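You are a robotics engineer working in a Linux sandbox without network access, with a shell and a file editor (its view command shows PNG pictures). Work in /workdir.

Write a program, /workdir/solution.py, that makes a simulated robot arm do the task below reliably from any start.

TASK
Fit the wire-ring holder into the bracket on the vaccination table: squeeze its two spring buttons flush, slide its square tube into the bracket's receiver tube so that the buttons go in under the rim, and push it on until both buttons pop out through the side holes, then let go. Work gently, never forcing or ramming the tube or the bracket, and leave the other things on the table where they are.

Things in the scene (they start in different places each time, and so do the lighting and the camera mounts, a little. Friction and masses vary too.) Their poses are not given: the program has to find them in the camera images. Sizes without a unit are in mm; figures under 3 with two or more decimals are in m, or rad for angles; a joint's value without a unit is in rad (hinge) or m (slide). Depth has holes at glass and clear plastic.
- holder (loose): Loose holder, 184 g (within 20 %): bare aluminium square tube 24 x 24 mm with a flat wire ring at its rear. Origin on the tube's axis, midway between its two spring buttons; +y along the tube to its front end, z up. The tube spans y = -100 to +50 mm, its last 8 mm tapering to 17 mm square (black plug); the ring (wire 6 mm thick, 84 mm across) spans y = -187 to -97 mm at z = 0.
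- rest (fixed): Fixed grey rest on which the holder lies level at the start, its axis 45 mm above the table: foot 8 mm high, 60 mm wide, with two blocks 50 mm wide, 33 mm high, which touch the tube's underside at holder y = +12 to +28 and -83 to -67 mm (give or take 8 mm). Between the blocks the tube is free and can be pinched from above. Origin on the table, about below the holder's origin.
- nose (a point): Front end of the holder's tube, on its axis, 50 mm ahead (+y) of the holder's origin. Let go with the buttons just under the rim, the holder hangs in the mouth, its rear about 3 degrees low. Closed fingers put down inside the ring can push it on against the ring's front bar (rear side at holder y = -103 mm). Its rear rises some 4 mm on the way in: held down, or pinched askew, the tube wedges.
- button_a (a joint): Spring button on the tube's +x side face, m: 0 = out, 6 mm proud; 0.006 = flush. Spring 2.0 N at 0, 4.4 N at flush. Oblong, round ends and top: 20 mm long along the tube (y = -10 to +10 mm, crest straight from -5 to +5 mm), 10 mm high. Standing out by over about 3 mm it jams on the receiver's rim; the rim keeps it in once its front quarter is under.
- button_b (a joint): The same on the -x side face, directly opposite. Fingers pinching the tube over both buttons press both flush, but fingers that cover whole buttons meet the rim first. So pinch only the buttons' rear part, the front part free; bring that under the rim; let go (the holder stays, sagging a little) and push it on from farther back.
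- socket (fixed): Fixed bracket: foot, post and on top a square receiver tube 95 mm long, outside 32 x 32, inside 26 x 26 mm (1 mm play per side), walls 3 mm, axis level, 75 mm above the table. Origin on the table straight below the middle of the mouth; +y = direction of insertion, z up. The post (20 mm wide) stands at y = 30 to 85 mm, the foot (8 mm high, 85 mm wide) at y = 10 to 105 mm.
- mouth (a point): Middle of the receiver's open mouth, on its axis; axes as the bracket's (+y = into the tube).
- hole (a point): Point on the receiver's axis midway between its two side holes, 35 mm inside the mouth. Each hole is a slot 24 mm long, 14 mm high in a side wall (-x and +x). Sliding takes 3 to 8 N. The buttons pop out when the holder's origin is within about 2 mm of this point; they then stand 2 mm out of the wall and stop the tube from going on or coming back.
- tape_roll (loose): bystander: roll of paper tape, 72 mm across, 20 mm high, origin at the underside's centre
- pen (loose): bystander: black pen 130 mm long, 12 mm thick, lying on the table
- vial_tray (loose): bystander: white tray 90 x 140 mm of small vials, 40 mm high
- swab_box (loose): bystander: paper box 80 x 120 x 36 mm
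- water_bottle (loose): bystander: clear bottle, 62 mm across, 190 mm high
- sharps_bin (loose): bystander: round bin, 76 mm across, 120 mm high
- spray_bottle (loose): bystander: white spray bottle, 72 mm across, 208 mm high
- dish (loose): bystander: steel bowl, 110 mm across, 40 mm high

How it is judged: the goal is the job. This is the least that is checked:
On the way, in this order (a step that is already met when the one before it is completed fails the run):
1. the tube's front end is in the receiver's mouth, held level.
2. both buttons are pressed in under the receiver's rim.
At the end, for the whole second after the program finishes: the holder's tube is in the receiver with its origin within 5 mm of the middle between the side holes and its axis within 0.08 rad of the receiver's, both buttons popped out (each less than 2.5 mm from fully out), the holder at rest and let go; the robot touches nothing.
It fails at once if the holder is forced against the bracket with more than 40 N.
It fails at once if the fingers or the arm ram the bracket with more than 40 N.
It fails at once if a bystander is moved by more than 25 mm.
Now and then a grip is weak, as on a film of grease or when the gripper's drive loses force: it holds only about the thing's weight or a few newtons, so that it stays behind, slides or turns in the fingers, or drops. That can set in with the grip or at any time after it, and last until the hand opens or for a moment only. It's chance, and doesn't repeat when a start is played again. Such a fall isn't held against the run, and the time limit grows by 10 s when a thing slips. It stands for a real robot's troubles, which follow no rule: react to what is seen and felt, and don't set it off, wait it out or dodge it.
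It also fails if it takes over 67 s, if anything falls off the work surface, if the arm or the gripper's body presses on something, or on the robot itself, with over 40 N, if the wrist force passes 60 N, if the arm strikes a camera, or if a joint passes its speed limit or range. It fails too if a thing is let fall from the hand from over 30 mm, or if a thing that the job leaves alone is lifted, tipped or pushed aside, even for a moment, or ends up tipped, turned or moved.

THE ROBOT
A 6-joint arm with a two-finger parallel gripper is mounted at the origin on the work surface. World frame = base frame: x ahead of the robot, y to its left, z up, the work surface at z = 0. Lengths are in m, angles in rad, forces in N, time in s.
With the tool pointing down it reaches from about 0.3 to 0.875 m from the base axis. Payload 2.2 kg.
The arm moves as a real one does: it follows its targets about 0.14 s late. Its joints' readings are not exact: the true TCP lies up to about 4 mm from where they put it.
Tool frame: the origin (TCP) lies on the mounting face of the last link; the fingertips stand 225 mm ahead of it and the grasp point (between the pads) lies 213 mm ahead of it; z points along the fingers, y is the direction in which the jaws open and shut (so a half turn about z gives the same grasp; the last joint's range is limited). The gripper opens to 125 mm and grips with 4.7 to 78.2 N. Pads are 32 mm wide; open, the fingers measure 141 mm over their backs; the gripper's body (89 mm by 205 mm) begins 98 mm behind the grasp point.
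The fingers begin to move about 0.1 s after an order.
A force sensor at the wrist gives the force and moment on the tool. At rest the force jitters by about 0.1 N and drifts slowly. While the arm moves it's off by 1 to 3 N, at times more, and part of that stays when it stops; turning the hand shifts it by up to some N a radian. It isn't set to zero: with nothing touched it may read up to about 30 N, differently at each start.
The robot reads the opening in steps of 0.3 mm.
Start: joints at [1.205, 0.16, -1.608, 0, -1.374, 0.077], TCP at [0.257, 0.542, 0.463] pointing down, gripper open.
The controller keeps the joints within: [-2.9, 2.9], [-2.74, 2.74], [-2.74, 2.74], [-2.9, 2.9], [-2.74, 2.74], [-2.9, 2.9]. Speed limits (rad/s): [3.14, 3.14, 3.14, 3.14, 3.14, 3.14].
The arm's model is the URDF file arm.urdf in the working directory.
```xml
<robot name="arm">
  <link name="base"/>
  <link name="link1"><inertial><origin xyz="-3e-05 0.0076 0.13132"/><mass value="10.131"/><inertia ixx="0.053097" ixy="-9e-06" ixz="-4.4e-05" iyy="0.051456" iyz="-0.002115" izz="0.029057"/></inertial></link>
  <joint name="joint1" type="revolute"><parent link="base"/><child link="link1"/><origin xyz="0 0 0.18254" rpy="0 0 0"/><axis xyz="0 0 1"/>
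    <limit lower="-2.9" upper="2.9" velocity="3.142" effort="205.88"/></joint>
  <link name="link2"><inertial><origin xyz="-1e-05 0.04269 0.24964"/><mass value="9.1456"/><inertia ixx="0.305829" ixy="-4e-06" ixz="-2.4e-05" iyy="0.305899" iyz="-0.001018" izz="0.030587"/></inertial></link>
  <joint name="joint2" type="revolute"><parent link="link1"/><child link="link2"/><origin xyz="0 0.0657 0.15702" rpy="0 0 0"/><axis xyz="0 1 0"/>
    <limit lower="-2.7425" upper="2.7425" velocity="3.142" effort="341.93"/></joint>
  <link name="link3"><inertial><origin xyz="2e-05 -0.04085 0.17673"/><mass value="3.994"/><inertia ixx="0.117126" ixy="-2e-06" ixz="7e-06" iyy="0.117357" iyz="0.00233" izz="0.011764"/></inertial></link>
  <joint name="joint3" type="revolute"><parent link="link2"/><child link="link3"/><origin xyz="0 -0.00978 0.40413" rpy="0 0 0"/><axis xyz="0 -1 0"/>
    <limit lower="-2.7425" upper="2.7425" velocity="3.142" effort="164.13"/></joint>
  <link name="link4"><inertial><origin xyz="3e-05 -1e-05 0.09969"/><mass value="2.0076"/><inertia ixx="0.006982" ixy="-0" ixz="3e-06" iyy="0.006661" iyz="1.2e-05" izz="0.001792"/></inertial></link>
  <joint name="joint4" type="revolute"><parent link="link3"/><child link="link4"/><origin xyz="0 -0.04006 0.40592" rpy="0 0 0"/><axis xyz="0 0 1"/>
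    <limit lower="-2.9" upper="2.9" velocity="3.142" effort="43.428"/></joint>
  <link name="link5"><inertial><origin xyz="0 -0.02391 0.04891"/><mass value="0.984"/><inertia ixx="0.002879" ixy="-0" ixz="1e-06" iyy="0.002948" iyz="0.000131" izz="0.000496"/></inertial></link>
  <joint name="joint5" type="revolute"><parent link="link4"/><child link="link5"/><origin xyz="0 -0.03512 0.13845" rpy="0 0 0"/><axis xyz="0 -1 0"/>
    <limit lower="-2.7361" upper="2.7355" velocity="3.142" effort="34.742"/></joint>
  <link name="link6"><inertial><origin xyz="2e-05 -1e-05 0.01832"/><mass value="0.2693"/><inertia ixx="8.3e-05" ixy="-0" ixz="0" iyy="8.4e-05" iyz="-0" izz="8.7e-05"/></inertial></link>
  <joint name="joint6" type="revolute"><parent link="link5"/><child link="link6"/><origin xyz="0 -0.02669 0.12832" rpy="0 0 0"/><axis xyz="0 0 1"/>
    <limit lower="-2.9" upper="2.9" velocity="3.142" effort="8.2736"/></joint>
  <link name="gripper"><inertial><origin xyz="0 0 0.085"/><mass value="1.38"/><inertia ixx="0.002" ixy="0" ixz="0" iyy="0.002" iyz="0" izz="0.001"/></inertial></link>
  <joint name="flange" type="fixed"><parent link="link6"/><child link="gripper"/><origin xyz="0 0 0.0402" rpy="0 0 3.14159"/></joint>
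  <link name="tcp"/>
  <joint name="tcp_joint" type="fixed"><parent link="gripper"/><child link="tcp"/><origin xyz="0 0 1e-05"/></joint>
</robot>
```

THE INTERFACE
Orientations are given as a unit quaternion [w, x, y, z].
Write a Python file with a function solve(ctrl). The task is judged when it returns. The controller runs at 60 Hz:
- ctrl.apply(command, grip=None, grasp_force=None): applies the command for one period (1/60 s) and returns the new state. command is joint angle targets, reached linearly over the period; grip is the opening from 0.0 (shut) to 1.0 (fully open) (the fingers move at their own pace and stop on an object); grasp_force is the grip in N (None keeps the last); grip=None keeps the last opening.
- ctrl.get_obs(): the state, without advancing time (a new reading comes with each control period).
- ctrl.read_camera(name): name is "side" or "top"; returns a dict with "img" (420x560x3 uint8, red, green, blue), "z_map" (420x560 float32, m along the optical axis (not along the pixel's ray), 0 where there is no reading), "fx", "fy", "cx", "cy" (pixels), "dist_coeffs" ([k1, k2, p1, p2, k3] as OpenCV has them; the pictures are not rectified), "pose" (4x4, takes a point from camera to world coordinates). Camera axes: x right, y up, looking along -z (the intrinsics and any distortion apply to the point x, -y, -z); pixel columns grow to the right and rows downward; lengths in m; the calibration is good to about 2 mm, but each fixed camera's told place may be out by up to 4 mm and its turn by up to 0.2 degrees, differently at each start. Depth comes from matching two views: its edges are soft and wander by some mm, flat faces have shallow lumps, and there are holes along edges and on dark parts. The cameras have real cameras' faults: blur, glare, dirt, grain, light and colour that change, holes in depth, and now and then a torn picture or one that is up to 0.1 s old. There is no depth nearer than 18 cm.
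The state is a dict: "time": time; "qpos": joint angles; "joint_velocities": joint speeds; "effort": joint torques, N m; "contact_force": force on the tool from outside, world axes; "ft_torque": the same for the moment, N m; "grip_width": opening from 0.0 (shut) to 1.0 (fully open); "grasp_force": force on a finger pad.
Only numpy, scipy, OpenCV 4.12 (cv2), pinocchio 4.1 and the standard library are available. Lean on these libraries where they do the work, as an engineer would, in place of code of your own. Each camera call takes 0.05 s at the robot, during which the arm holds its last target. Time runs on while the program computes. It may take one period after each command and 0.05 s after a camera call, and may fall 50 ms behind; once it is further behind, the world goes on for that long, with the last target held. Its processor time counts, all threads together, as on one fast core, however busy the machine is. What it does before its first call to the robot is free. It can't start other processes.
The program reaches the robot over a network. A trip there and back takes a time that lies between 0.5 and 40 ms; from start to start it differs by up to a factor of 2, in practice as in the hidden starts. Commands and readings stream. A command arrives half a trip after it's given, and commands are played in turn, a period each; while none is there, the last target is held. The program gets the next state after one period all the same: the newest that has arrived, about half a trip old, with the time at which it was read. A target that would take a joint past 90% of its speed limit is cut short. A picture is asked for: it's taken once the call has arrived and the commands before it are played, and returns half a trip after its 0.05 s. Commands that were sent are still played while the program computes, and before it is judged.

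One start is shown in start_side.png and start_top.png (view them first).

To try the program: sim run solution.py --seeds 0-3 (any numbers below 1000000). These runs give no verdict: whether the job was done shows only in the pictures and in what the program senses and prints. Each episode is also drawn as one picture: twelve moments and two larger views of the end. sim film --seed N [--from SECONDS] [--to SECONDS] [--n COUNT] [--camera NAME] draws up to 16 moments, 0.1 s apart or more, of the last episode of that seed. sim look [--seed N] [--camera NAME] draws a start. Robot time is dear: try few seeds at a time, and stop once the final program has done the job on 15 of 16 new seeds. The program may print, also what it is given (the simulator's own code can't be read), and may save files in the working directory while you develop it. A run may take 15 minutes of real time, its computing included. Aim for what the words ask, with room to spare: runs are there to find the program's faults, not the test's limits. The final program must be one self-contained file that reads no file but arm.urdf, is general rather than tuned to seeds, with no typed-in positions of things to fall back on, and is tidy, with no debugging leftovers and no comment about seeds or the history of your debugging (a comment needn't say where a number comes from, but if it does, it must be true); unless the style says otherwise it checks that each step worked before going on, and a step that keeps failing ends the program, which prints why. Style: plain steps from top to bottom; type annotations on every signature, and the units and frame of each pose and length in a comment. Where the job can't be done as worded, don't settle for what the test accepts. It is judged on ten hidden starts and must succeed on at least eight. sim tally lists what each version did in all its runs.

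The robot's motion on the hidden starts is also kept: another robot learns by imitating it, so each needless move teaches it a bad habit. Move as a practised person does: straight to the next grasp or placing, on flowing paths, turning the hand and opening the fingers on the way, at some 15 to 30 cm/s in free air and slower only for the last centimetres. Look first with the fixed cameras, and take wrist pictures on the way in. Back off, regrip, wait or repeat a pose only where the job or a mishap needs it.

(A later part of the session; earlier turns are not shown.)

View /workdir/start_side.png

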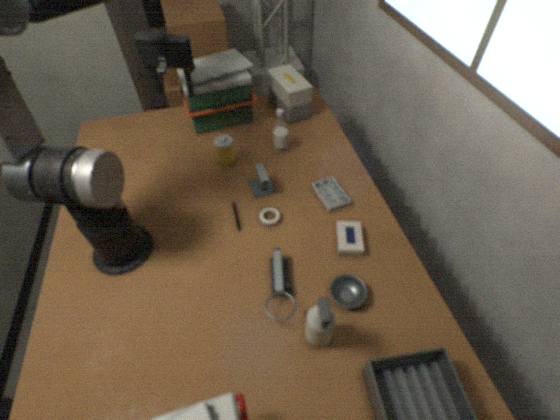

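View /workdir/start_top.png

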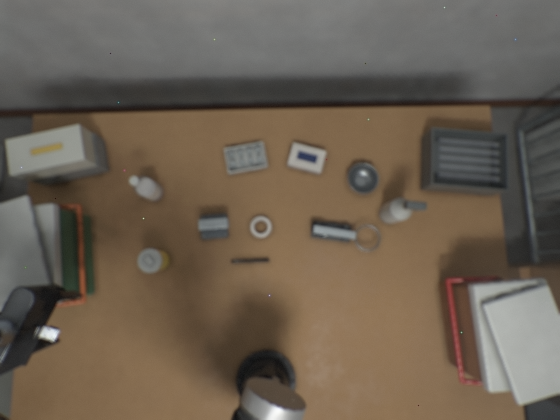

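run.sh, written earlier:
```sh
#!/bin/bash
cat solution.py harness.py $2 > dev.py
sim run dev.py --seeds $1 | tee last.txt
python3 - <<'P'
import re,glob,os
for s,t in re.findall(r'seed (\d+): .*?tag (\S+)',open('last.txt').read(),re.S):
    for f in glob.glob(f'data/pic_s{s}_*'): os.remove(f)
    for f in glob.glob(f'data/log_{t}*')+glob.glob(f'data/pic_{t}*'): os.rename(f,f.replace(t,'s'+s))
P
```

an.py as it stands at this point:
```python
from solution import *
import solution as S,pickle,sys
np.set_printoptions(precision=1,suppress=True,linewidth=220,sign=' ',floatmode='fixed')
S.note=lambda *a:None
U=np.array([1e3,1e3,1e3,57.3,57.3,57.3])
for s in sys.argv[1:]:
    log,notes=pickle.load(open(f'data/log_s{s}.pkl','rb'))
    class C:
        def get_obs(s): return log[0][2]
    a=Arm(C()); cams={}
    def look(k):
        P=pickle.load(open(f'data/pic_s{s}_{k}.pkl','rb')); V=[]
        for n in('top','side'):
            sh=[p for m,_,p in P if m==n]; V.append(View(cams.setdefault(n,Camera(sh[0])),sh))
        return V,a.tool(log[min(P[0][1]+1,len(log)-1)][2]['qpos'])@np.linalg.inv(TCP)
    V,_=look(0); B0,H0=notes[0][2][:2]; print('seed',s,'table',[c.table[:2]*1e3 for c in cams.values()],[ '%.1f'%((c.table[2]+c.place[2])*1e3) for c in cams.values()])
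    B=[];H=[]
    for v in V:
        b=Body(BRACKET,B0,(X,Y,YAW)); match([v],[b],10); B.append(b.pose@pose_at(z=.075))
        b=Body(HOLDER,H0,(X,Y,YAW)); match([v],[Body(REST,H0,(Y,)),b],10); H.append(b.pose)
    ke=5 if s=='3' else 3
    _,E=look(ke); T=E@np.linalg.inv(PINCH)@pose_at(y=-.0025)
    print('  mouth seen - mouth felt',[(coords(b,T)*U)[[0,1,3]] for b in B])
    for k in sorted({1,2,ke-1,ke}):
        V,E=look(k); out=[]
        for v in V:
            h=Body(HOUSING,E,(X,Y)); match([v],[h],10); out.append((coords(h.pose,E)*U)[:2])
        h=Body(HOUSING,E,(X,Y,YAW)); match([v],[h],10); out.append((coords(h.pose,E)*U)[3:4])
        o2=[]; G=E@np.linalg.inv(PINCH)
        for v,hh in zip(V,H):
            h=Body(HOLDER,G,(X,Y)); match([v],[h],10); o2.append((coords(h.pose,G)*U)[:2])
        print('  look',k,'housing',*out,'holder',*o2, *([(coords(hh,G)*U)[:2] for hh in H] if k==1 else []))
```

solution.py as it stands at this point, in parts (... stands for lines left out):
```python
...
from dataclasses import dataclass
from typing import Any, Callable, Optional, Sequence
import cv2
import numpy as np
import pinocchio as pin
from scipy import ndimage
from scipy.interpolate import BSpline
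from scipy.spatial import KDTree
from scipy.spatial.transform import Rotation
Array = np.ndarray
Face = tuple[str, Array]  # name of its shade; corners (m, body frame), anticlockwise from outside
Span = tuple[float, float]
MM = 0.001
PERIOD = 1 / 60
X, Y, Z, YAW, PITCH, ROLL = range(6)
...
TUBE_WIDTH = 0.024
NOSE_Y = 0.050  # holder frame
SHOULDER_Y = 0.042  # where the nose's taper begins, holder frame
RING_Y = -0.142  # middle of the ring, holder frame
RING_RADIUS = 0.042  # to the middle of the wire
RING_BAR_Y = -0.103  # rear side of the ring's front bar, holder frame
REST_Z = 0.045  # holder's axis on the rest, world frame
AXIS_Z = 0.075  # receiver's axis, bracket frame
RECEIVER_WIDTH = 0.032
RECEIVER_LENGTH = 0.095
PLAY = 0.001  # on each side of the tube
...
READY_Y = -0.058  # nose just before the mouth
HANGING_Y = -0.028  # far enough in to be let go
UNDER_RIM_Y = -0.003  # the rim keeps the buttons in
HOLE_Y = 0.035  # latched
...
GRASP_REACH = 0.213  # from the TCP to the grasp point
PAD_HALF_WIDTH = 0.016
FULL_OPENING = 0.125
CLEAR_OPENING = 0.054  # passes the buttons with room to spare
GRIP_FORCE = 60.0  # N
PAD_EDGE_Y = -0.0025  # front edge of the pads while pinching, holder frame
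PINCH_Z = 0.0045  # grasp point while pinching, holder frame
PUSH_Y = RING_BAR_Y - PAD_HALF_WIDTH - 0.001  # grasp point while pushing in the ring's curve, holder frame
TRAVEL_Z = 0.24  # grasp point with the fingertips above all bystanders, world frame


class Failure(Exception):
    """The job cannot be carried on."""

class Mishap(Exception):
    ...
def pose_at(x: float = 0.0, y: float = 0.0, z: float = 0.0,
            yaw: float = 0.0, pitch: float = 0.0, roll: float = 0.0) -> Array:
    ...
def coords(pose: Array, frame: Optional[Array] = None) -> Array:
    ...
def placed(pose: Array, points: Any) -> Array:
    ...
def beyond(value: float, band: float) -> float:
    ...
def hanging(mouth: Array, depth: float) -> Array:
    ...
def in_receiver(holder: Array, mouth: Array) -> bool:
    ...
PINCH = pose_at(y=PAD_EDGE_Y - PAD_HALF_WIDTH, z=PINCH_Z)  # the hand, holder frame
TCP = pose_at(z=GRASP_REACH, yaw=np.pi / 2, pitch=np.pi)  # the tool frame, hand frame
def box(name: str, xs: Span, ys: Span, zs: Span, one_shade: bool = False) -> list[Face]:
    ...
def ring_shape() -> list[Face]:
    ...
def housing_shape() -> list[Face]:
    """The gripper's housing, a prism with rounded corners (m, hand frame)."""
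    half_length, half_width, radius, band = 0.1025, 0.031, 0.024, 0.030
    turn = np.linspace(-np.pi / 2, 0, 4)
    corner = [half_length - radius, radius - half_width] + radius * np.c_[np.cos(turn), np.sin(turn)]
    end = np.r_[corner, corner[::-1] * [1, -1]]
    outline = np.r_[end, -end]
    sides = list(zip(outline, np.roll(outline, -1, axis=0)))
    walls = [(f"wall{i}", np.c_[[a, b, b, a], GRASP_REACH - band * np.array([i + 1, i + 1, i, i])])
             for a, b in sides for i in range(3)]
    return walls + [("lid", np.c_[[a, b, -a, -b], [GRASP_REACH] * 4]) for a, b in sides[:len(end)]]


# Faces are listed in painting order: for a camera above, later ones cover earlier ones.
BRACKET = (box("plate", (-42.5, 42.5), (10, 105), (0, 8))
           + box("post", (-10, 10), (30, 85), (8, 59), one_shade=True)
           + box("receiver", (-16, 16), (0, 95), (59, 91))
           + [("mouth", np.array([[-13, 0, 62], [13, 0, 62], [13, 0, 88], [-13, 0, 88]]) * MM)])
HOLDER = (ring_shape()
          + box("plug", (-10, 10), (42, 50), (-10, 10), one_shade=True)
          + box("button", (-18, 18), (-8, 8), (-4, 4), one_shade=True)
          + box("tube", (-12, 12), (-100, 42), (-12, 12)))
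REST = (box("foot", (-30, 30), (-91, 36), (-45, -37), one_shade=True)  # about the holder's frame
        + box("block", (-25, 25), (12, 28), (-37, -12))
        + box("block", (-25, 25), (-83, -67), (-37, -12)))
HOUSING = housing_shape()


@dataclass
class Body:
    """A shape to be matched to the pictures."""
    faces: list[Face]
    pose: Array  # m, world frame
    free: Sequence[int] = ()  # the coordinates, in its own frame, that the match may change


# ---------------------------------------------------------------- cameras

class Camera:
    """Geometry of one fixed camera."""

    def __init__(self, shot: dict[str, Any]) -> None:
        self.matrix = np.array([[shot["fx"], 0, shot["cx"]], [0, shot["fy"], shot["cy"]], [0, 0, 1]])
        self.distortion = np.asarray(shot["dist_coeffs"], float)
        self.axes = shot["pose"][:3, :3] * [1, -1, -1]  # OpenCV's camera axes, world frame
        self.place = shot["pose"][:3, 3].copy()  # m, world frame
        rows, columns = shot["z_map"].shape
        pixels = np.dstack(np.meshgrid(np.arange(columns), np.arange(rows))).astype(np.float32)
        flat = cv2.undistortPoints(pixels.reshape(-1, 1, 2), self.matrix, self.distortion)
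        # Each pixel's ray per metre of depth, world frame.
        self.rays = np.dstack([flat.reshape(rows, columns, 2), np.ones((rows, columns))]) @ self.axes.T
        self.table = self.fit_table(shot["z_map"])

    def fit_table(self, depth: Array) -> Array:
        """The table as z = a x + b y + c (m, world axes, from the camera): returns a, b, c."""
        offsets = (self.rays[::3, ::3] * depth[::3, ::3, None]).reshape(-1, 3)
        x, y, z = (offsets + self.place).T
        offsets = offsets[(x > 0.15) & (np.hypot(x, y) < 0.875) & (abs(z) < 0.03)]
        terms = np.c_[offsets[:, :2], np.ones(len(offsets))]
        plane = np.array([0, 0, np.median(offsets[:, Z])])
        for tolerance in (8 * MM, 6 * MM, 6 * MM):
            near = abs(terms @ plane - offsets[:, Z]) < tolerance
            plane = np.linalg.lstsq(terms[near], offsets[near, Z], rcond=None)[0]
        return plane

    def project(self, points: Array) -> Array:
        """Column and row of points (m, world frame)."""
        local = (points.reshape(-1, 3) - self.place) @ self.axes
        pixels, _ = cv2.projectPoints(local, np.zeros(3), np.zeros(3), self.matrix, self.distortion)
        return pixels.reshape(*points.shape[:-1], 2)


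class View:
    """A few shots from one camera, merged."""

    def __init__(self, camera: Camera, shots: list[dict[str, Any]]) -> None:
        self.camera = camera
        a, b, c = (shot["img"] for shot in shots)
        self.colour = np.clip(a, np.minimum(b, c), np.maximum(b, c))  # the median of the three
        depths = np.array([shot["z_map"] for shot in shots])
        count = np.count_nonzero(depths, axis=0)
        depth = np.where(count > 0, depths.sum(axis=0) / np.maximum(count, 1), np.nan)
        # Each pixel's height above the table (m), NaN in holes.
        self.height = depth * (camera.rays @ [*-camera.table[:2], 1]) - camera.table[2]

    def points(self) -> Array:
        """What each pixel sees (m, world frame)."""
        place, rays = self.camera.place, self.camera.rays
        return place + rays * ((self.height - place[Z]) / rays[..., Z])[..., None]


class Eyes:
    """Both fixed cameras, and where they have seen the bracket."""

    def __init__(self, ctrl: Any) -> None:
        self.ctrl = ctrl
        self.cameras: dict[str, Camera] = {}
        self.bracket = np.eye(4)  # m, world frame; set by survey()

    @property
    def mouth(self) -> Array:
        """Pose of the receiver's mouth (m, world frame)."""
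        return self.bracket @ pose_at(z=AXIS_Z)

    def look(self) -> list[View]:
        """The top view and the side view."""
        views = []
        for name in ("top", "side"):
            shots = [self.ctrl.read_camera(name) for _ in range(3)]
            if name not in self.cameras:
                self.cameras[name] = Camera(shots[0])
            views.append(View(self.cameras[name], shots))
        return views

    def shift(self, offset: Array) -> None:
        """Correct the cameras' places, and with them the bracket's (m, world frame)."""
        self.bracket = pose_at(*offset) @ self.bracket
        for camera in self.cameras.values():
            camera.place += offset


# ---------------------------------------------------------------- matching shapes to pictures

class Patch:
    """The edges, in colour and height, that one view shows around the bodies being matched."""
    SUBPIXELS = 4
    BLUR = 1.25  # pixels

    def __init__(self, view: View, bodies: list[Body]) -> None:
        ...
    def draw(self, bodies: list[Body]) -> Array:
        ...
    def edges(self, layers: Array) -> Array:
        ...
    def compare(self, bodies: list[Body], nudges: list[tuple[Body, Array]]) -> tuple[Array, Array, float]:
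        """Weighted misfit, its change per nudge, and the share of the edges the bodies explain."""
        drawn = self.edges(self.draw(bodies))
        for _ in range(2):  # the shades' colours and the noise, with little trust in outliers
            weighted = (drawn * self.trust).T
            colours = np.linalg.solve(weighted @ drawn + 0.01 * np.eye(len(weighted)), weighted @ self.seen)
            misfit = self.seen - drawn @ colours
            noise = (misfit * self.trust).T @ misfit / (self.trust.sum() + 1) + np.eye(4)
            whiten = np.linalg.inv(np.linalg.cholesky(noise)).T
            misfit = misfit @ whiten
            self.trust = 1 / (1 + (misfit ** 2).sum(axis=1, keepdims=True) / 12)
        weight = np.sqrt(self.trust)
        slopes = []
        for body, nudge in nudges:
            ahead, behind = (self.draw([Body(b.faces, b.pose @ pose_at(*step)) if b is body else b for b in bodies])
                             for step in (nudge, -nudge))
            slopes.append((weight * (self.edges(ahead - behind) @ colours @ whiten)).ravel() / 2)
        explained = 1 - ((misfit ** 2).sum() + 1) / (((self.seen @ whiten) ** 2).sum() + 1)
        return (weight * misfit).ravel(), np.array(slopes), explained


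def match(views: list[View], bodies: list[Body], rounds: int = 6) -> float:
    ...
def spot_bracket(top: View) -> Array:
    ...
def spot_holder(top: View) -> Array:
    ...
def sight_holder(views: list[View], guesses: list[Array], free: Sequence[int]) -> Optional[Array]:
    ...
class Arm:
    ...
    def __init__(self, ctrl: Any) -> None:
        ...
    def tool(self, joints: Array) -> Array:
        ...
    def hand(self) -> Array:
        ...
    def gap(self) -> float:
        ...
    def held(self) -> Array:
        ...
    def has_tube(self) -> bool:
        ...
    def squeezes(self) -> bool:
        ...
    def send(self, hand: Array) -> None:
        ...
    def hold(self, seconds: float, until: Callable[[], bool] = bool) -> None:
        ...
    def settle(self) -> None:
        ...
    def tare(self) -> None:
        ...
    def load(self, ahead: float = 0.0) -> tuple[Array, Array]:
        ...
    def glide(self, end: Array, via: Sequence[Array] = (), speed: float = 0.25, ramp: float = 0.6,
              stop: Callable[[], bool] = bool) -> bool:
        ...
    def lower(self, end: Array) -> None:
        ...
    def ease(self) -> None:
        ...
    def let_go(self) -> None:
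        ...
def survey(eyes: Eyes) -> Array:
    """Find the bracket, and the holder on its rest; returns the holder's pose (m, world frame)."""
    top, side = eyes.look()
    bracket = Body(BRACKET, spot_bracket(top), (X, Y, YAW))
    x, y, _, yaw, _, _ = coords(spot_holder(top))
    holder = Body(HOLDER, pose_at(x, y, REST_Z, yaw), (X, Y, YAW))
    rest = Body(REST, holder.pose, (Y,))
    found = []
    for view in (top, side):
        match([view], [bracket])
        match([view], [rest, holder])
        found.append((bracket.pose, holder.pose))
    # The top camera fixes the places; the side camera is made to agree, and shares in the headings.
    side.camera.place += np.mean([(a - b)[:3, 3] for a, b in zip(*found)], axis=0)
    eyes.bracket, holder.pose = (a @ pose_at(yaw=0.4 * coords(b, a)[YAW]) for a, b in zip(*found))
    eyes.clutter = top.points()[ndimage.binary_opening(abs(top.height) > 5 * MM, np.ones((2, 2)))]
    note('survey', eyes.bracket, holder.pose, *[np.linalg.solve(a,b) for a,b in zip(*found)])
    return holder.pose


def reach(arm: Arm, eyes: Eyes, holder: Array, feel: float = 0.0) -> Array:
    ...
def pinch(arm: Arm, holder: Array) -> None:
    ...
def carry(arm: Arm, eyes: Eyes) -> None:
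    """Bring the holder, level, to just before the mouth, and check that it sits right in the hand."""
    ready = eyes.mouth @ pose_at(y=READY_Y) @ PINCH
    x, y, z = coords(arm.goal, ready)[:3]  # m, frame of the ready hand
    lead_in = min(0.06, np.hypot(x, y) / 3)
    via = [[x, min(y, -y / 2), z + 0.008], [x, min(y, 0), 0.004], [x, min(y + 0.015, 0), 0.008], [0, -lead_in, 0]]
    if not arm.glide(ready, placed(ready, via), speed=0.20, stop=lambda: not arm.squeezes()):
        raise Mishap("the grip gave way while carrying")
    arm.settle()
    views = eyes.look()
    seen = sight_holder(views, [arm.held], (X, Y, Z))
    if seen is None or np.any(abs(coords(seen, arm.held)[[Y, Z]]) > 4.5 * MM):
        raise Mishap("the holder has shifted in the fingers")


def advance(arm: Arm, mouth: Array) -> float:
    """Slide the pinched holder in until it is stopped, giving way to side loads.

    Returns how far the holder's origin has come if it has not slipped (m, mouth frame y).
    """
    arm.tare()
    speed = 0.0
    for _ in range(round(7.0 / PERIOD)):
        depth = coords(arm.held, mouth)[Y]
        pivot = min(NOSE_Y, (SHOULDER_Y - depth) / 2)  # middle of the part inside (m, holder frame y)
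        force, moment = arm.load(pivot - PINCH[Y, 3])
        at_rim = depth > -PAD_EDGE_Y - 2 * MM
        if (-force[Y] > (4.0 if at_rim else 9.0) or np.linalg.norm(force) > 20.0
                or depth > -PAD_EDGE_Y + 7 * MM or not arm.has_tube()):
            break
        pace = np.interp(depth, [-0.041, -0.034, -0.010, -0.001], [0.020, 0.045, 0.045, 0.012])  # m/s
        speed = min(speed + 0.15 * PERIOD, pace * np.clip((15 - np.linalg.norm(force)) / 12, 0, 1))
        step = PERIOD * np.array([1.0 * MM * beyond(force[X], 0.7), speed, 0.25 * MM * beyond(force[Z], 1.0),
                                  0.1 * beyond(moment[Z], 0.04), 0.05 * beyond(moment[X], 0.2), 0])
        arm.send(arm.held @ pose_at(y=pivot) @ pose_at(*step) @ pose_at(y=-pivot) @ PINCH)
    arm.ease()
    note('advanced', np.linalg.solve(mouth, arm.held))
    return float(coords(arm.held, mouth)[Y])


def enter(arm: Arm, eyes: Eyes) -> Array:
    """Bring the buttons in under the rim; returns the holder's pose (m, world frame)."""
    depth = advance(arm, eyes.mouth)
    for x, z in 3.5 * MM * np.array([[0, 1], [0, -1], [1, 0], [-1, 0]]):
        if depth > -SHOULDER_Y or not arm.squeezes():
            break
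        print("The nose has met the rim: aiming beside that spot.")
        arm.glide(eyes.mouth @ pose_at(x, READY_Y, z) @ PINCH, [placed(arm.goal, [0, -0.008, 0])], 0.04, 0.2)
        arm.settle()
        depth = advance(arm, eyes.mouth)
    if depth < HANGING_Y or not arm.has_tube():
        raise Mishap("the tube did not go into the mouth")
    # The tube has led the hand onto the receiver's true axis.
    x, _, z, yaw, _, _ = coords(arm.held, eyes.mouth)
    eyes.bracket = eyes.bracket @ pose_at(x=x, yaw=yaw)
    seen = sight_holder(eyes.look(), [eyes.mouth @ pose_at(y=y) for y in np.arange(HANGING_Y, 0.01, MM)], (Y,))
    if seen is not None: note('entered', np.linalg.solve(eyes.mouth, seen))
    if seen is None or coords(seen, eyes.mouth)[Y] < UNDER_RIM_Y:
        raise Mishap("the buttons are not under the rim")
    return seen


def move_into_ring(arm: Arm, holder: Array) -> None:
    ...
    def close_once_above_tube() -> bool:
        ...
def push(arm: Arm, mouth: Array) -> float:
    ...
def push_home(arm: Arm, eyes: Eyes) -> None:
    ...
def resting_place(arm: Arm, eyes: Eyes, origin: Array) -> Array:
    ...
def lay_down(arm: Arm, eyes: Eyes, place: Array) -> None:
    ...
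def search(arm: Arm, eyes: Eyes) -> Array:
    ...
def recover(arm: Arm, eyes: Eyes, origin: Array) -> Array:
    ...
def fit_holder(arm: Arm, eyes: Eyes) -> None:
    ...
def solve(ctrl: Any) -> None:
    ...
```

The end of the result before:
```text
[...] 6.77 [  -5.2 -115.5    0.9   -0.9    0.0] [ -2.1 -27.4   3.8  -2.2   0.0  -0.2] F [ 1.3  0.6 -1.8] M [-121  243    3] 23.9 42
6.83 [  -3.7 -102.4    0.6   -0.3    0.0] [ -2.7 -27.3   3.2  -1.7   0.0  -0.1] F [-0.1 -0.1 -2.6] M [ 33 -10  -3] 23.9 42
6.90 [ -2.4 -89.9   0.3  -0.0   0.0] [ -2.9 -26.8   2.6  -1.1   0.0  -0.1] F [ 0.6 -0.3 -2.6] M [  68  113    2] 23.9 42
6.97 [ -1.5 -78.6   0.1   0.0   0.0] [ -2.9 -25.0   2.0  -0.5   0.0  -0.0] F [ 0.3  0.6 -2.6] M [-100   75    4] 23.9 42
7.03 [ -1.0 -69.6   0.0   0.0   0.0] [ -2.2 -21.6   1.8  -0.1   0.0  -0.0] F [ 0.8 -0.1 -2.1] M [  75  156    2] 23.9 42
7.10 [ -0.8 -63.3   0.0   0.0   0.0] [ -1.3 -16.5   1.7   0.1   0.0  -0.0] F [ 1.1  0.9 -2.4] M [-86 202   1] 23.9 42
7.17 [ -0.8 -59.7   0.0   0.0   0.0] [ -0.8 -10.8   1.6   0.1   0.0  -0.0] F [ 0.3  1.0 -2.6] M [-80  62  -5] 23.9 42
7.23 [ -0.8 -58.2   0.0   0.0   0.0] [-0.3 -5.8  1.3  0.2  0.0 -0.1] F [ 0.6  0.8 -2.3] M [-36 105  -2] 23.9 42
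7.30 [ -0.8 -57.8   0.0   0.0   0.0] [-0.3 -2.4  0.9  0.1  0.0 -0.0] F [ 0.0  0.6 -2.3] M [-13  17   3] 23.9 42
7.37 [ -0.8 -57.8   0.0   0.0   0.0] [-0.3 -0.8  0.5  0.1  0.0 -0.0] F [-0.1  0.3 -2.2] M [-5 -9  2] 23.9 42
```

```bash
cd /workdir; sed 's/(self.trust.sum() + 1) + np.eye(4)/(self.trust.sum() + 1) + np.diag([1,1,1,FLOOR])/' solution.py > sx.py; cat > an2.py <<'E'
from sx import *
import sx as S,pickle,sys
np.set_printoptions(precision=1,suppress=True,linewidth=220,sign=' ',floatmode='fixed')
U=np.array([1e3,1e3,1e3,57.3,57.3,57.3])
S.FLOOR=float(sys.argv[1]); R=[]
for s in sys.argv[2:]:
    log,notes=pickle.load(open(f'data/log_s{s}.pkl','rb'))
    class C:
        def get_obs(s): return log[0][2]
    a=Arm(C()); cams={}; iT=np.linalg.inv(PINCH@TCP)
    def look(k):
        P=pickle.load(open(f'data/pic_s{s}_{k}.pkl','rb')); V=[]
        for n in('top','side'):
            sh=[p for m,_,p in P if m==n]; V.append(View(cams.setdefault(n,Camera(sh[0])),sh))
        return V,a.tool(log[min(P[0][1]+1,len(log)-1)][2]['qpos'])@iT,P[0][1]
    V,_,_=look(0); B0,H0=notes[0][2][:2]; B=[]
    for v in V:
        b=Body(BRACKET,B0,(X,Y,YAW)); match([v],[b],10);match([v],[b],10); B.append(b.pose@pose_at(z=.075))
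    ke=5 if s=='3' else 3
    _,E,i1=look(ke); V,G,i0=look(ke-1)
    F=(np.array([o['contact_force'] for _,_,o in log[i0:i1]])); F=(F-F[:5].mean(0))@G[:3,:3]
    c=np.array([coords(a.tool(o['qpos'])@iT,G) for _,_,o in log[i0:i1]]); k=(c[:,1]>.02)&(c[:,1]<.035)
    f=F[k].mean(0); x=c[k,0].mean()+(np.sign(f[0])*.0009 if abs(f[0])>.5 else 0); T=G@pose_at(x=x,y=.058)
    m=[coords(b,T)*U for b in B]; ho=[];hl=[]
    for v in V:
        h=Body(HOUSING,G@PINCH,(X,Y)); match([v],[h],10); ho.append((coords(h.pose,G@PINCH)*U)[0])
        h=Body(HOLDER,G,(X,Y)); match([v],[h],10); hl.append((coords(h.pose,G)*U)[0])
    mx=np.array(m)[:,0]
    R.append(np.r_[f[0],f[2],mx,mx-ho,mx-hl,np.mean(mx-ho),np.mean(mx-hl),np.array(m)[:,3]])
print('floor',S.FLOOR,'Fx Fz| raw t s | -housing t s | -holder t s | mean ho, hl| yaw t s'); print(np.array(R)); print(np.mean(R,0)); print(np.std(R,0))
E
for f in 1 30 300 1e5; do OMP_NUM_THREADS=1 python3 an2.py $f 0 1 2 3 4 5 6 7 > o$f.txt & done; wait; cat o1.txt o30.txt o300.txt o1e5.txt; rm o*.txt
```

```text
floor 1.0 Fx Fz| raw t s | -housing t s | -holder t s | mean ho, hl| yaw t s
[[-0.2  0.1  1.7  2.8 -1.2  1.7 -0.1  1.5  0.3  0.7 -0.3  0.5]
 [ 0.1 -0.1  1.7  2.0  1.5  2.8  0.4  1.4  2.2  0.9 -0.3  0.4]
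 [-1.3 -0.1  4.6  6.1  1.6  1.0  1.8  0.3  1.3  1.1  0.3 -0.4]
 [-3.6  0.0  3.6  5.1  1.6  2.6  1.6  0.8  2.1  1.2 -0.1  0.1]
 [-1.5  0.4  2.8  1.3  2.0  1.4  3.1 -0.5  1.7  1.3  0.9 -1.2]
 [-3.6  0.2  3.3  3.1  1.2  3.2  0.4  1.3  2.2  0.9 -0.6  1.1]
 [ 0.2 -0.3  1.6  2.2  0.4  0.5 -1.4 -0.8  0.5 -1.1 -0.2  0.4]
 [-4.6 -0.6  3.9  0.6  4.3  2.0  3.8  1.6  3.2  2.7  0.2 -0.4]]
[-1.8 -0.0  2.9  2.9  1.4  1.9  1.2  0.7  1.7  1.0 -0.0  0.1]
[ 1.7  0.3  1.0  1.7  1.4  0.9  1.6  0.9  0.9  1.0  0.4  0.7]
floor 30.0 Fx Fz| raw t s | -housing t s | -holder t s | mean ho, hl| yaw t s
[[-0.2  0.1  1.3  1.4 -1.7  0.3 -0.6  0.3 -0.7 -0.1 -0.9 -0.0]
 [ 0.1 -0.1  1.3  1.1  1.2  1.8 -0.4  0.3  1.5 -0.0 -0.2  0.1]
 [-1.3 -0.1  4.1  6.0  0.9  0.8  1.1  0.2  0.8  0.7 -0.2 -0.7]
 [-3.6  0.0  3.8  5.5  1.7  2.9  1.6  1.0  2.3  1.3 -0.0  0.1]
 [-1.5  0.4  1.5  1.1  0.7  1.1  1.7 -0.7  0.9  0.5 -0.1 -1.3]
 [-3.6  0.2  2.7  3.7  0.6  3.8 -0.2  2.0  2.2  0.9 -0.6  1.5]
 [ 0.2 -0.3  1.6  2.0  0.3  0.3 -1.2 -0.7  0.3 -0.9  0.0  0.2]
 [-4.6 -0.6  4.4  0.6  4.8  2.1  4.2  1.7  3.4  3.0 -0.2 -0.4]]
[-1.8 -0.0  2.6  2.7  1.1  1.6  0.8  0.5  1.3  0.7 -0.3 -0.1]
[ 1.7  0.3  1.2  2.0  1.7  1.2  1.6  0.9  1.2  1.1  0.3  0.8]
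floor 300.0 Fx Fz| raw t s | -housing t s | -holder t s | mean ho, hl| yaw t s
[[-0.2  0.1  1.2  1.0 -1.9 -0.3 -0.7  0.1 -1.1 -0.3 -1.2 -0.1]
 [ 0.1 -0.1  1.0  0.4  0.6  1.0 -0.9 -0.7  0.8 -0.8 -0.1  0.1]
 [-1.3 -0.1  3.7  5.7  0.6  0.4  0.6  0.0  0.5  0.3 -0.5 -1.0]
 [-3.6  0.0  4.2  5.5  1.9  2.4  1.5  0.8  2.2  1.2  0.2  0.1]
 [-1.5  0.4  0.9  1.1 -0.1  0.9  0.8 -0.5  0.4  0.2 -0.6 -1.2]
 [-3.6  0.2  2.5  4.3 -0.0  4.3 -1.0  3.3  2.1  1.1 -0.4  2.0]
 [ 0.2 -0.3  1.5  2.0  0.1 -0.0 -0.8 -0.5  0.0 -0.6  0.4  0.1]
 [-4.6 -0.6  4.5  0.7  4.6  2.0  3.5  2.0  3.3  2.7 -0.5 -0.4]]
[-1.8 -0.0  2.4  2.6  0.7  1.3  0.4  0.6  1.0  0.5 -0.3 -0.0]
[ 1.7  0.3  1.4  2.1  1.8  1.4  1.5  1.3  1.3  1.1  0.5  0.9]
floor 100000.0 Fx Fz| raw t s | -housing t s | -holder t s | mean ho, hl| yaw t s
[[-0.2  0.1  1.2  0.8 -2.0 -1.2 -0.8 -0.1 -1.6 -0.5 -1.3 -0.2]
 [ 0.1 -0.1  0.5  0.4 -0.9  0.5 -1.4 -0.8 -0.2 -1.1 -0.3 -0.0]
 [-1.3 -0.1  3.8  5.6  1.1 -0.2  0.6 -0.1  0.4  0.2 -0.4 -1.2]
 [-3.6  0.0  4.2  5.6 -0.1  0.9  1.3  0.6  0.4  1.0  0.2  0.1]
 [-1.5  0.4  0.8  1.6 -1.2  0.2  0.7  0.3 -0.5  0.5 -0.6 -0.6]
 [-3.6  0.2  2.4  3.9 -1.8  3.4 -1.5  3.1  0.8  0.8 -0.4  1.7]
 [ 0.2 -0.3  1.5  2.0  1.5 -0.5 -0.6 -0.3  0.5 -0.5  0.6  0.2]
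 [-4.6 -0.6  4.3  0.7  2.0  1.5  3.1  2.0  1.7  2.6 -0.7 -0.4]]
[-1.8 -0.0  2.3  2.6 -0.2  0.6  0.2  0.6  0.2  0.4 -0.4 -0.1]
[ 1.7  0.3  1.5  2.0  1.5  1.3  1.5  1.2  0.9  1.1  0.5  0.8]
```

```bash
cd /workdir; python3 - <<'E'
s=open('solution.py').read()
def rep(a,b):
    global s
    assert s.count(a)==1,a
    s=s.replace(a,b)
rep("(self.trust.sum() + 1) + np.eye(4)","(self.trust.sum() + 1) + self.LEAST_NOISE")
rep("    BLUR = 1.25  # pixels\n","    BLUR = 1.25  # pixels\n    LEAST_NOISE = np.diag([1.0, 1.0, 1.0, 30.0])  # variances of red, green, blue and height (mm)\n")
rep('''    # The top camera fixes the places; the side camera is made to agree, and shares in the headings.
    side.camera.place += np.mean([(a - b)[:3, 3] for a, b in zip(*found)], axis=0)
    eyes.bracket, holder.pose = (a @ pose_at(yaw=0.4 * coords(b, a)[YAW]) for a, b in zip(*found))
''','''    # Make the side camera agree with the top one, and blend what the two have seen.
    offset = np.mean([(a - b)[:3, 3] for a, b in zip(*found)], axis=0)  # m, world frame
    side.camera.place += offset
    eyes.bracket, holder.pose = (a @ pose_at(*0.4 * coords(pose_at(*offset) @ b, a)) for a, b in zip(*found))
''')
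rep('''        raise Mishap("the holder has shifted in the fingers")
''','''        raise Mishap("the holder has shifted in the fingers")
    # The jaws centre the holder, so what is seen of it off to one side is the cameras' error here.
    sightings = [Body(HOLDER, seen, (X,)) for _ in views]
    for view, sighting in zip(views, sightings):
        match([view], [sighting])
    note('lateral', *[np.linalg.solve(arm.held, b.pose) for b in sightings])
    eyes.shift(-arm.held[:3, X] * np.mean([coords(body.pose, arm.held)[X] for body in sightings]))
''')
rep('''def advance(arm: Arm, mouth: Array) -> float:''','''def advance(arm: Arm, mouth: Array) -> float:''')
rep('''    speed = 0.0
    for _ in range(round(7.0''','''    speed = 0.0
    off_axis = coords(arm.held, mouth) * [1, 0, 1, 0, 0, 0]  # m, mouth frame; steered out on the way
    for _ in range(round(7.0''')
rep('''0.05 * beyond(moment[X], 0.2), 0])
''','''0.05 * beyond(moment[X], 0.2), 0])
        step, off_axis = step - 0.1 * off_axis, 0.9 * off_axis
''')
rep('''        arm.glide(eyes.mouth @ pose_at(x, READY_Y, z) @ PINCH, [placed(arm.goal, [0, -0.008, 0])], 0.04, 0.2)
        arm.settle()
        depth = advance(arm, eyes.mouth)''','''        arm.glide(eyes.mouth @ pose_at(y=READY_Y) @ PINCH, speed=0.04, ramp=0.2)
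        arm.settle()
        depth = advance(arm, eyes.mouth @ pose_at(x=x, z=z))''')
rep("PAD_HALF_WIDTH - 0.001  # grasp point while pushing in the ring's curve","PAD_HALF_WIDTH  # grasp point while pushing on the ring")
rep("x, _, z, yaw, _, _ = coords(arm.held, eyes.mouth)","x, yaw = coords(arm.held, eyes.mouth)[[X, YAW]]")
rep("set by survey()\n","set by survey()\n        self.clutter = np.empty((0, 3))  # points that are not bare table (m, world frame); likewise\n")
open('solution.py','w').write(s)
E
./run.sh 10-17 | grep -v -e shown -e drawn -e survey
```

```text
seed 10: ran (18.23 s, 0.24 s of it while the program computed)
  peaks (forces smoothed over 0.04 s; joint_speed as a share of its limit): {'wrist_N': 6.44, 'joint_speed': 0.36}
  printed:
    5.1 hand 0.82 0.0 2.7 -2.1 0.0 0.0 0.0
    7.8 sight 0.66 0.3 -0.6 0.8 -0.0 0.0 0.0
    7.8 lateral -0.2 -0.6 0.8 -0.0 0.0 0.0 | 1.2 -0.6 0.8 -0.0 0.0 0.0
    11.0 advanced -0.0 2.3 -0.0 0.0 0.0 -0.0
    11.0 sight 0.61 0.0 -0.2 0.0 -0.0 0.0 0.0
    11.0 entered 0.0 2.8 0.0 -0.0 0.0 0.0
    15.2 pushed latched=True -0.0 36.5 1.2 -0.0 0.0 -0.0
    16.6 sight 0.57 -0.0 0.4 0.0 0.0 0.0 0.0
    16.6 home -0.0 40.4 -0.0 0.0 1.4 0.0
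    The holder is latched in the bracket.
    tag 0.37571 t 16.6
seed 11: ran (20.89 s, 0.18 s of it while the program computed)
  peaks (forces smoothed over 0.04 s; joint_speed as a share of its limit): {'wrist_N': 10.81, 'joint_speed': 0.27}
  printed:
    4.8 hand 0.62 -3.7 1.1 -3.0 -0.0 0.0 0.0
    Taking a fresh grip: the grip gave way while carrying.
    5.9 mishap 488.1 -89.6 80.8 -15.3 0.0 0.0
    5.9 place 489.0 -118.2 45.0 -14.8 0.0 0.0
    7.6 sight 0.64 0.0 2.0 0.0 -0.0 0.0 0.0
    7.6 recovered 489.0 -118.2 45.0 -14.8 0.0 0.0
    10.4 sight 0.67 0.9 0.7 -1.4 0.0 0.0 0.0
    10.4 lateral 1.0 0.7 -1.4 0.0 0.0 0.0 | 0.8 0.7 -1.4 0.0 0.0 0.0
    13.7 advanced 0.0 3.3 0.0 0.0 0.0 -0.0
    13.7 sight 0.64 0.0 -0.2 0.0 -0.0 0.0 0.0
    13.7 entered 0.0 4.8 0.0 -0.0 0.0 0.0
    17.9 pushed latched=True -0.0 37.4 1.1 -0.0 0.0 -0.0
    19.2 sight 0.74 0.0 -0.2 0.0 -0.0 0.0 -0.0
    19.2 home 0.0 40.8 -0.0 0.0 1.4 0.0
    The holder is latched in the bracket.
    tag 0.39196 t 19.2
seed 12: ran (18.57 s, 0.4 s of it while the program computed)
  peaks (forces smoothed over 0.04 s; joint_speed as a share of its limit): {'wrist_N': 6.81, 'joint_speed': 0.27}
  printed:
    5.1 hand 0.67 -0.9 4.1 -1.0 0.0 0.0 0.0
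    8.1 sight 0.56 0.5 -0.5 1.8 -0.0 0.0 0.0
    8.1 lateral 0.8 -0.5 1.8 -0.0 0.0 0.0 | -0.2 -0.5 1.8 -0.0 0.0 0.0
    11.3 advanced -1.2 2.8 -0.0 0.0 0.0 0.0
    11.3 sight 0.51 0.0 -0.7 0.0 0.0 0.0 0.0
    11.3 entered -0.0 3.3 0.0 0.0 0.0 0.0
    15.5 pushed latched=True -0.0 37.2 1.2 -0.0 0.0 0.0
    16.9 sight 0.61 -0.0 1.5 0.0 0.0 0.0 0.0
    16.9 home -0.0 41.5 0.0 0.0 1.4 -0.0
    The holder is latched in the bracket.
    tag 0.38888 t 16.9
seed 13: ran (17.97 s, 0.36 s of it while the program computed)
  peaks (forces smoothed over 0.04 s; joint_speed as a share of its limit): {'wrist_N': 7.74, 'joint_speed': 0.26}
  printed:
    4.9 hand 0.57 4.5 4.6 0.6 0.0 0.0 0.0
    7.5 sight 0.64 -0.0 -2.7 3.3 -0.0 0.0 -0.0
    7.5 lateral -0.7 -2.7 3.3 -0.0 0.0 -0.0 | 0.6 -2.7 3.3 -0.0 0.0 -0.0
    10.7 advanced 0.0 1.2 0.0 0.0 0.0 -0.0
    10.7 sight 0.64 -0.0 -1.5 0.0 0.0 0.0 0.0
    10.7 entered 0.0 1.5 0.0 0.0 0.0 0.0
    14.8 pushed latched=True 0.0 35.6 1.2 -0.0 0.0 -0.0
    16.2 sight 0.51 0.0 1.5 -0.0 -0.0 0.0 -0.0
    16.2 home 0.0 40.5 -0.0 0.0 1.4 0.0
    The holder is latched in the bracket.
    tag 0.40362 t 16.2
seed 14: ran (18.7 s, 0.33 s of it while the program computed)
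  peaks (forces smoothed over 0.04 s; joint_speed as a share of its limit): {'wrist_N': 6.96, 'joint_speed': 0.33}
  printed:
    5.1 hand 0.64 2.3 4.4 -2.7 0.0 0.0 0.0
    7.9 sight 0.82 -0.9 -1.0 1.6 0.0 0.0 0.0
    7.9 lateral -0.1 -1.0 1.6 0.0 0.0 0.0 | -1.6 -1.0 1.6 0.0 0.0 0.0
    11.3 advanced -2.2 4.3 0.0 0.0 0.0 -0.0
    11.3 sight 0.59 0.0 0.5 0.0 0.0 0.0 0.0
    11.3 entered 0.0 5.5 0.0 0.0 0.0 0.0
    15.6 pushed latched=True -0.0 38.7 1.1 0.0 0.0 -0.0
    17.0 sight 0.79 0.0 -1.6 -0.0 0.0 0.0 0.0
    17.0 home 0.0 39.4 -0.1 0.0 1.4 0.0
    The holder is latched in the bracket.
    tag 0.40903 t 17.0
seed 15: ran (18.17 s, 0.17 s of it while the program computed)
  peaks (forces smoothed over 0.04 s; joint_speed as a share of its limit): {'wrist_N': 7.77, 'joint_speed': 0.3}
  printed:
    5.0 hand 0.77 1.3 -0.0 -1.5 -0.0 0.0 -0.0
    7.8 sight 0.62 0.9 1.0 0.6 -0.0 0.0 -0.0
    7.8 lateral 1.0 1.0 0.6 -0.0 0.0 -0.0 | 0.7 1.0 0.6 -0.0 0.0 -0.0
    11.0 advanced -0.0 2.1 0.0 0.0 0.0 0.0
    11.0 sight 0.55 -0.0 -1.6 0.0 -0.0 0.0 0.0
    11.0 entered 0.0 4.4 0.0 -0.0 0.0 0.0
    15.1 pushed latched=True 0.0 36.5 1.0 0.0 0.0 0.0
    16.5 sight 0.37 0.0 -0.7 -0.0 -0.0 0.0 -0.0
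    16.5 home 0.0 40.3 -0.0 -0.0 1.4 0.0
    The holder is latched in the bracket.
    tag 0.40810 t 16.5
seed 16: ran (17.76 s, 0.4 s of it while the program computed)
  peaks (forces smoothed over 0.04 s; joint_speed as a share of its limit): {'wrist_N': 7.38, 'joint_speed': 0.33}
  printed:
    4.9 hand 0.74 -1.5 -1.1 -3.7 0.0 0.0 0.0
    7.0 sight 0.70 0.2 0.5 -0.4 0.0 0.0 -0.0
    7.0 lateral -0.0 0.5 -0.4 0.0 0.0 -0.0 | 0.5 0.5 -0.4 0.0 0.0 -0.0
    10.3 advanced -0.1 4.8 -0.1 -0.0 -0.0 -0.0
    10.3 sight 0.56 0.0 -0.7 0.0 0.0 0.0 0.0
    10.3 entered -0.0 6.3 0.0 0.0 0.0 0.0
    14.7 pushed latched=True -0.0 39.4 1.1 -0.0 0.0 -0.0
    16.0 sight 0.71 0.0 0.1 0.0 -0.0 0.0 -0.0
    16.0 home 0.0 39.1 -0.0 0.0 1.4 -0.0
    The holder is latched in the bracket.
    tag 0.36787 t 16.0
seed 17: ran (18.32 s, 0.42 s of it while the program computed)
  peaks (forces smoothed over 0.04 s; joint_speed as a share of its limit): {'wrist_N': 6.81, 'joint_speed': 0.35}
  printed:
    5.2 hand 0.83 -2.8 3.5 -1.4 0.0 0.0 -0.0
    7.7 sight 0.76 0.8 -0.8 0.8 0.0 0.0 -0.0
    7.7 lateral 0.1 -0.8 0.8 0.0 0.0 -0.0 | 1.4 -0.8 0.8 0.0 0.0 -0.0
    11.0 advanced 0.0 2.9 0.0 0.0 0.0 0.0
    11.0 sight 0.47 0.0 -0.4 0.0 0.0 0.0 0.0
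    11.0 entered 0.0 3.6 0.0 0.0 0.0 0.0
    15.3 pushed latched=True 0.0 37.3 1.2 -0.0 0.0 0.0
    16.6 sight 0.48 0.0 -0.4 0.0 0.0 0.0 0.0
    16.6 home -0.0 40.6 -0.0 -0.0 1.4 0.0
    The holder is latched in the bracket.
    tag 0.38492 t 16.6
8 run
```

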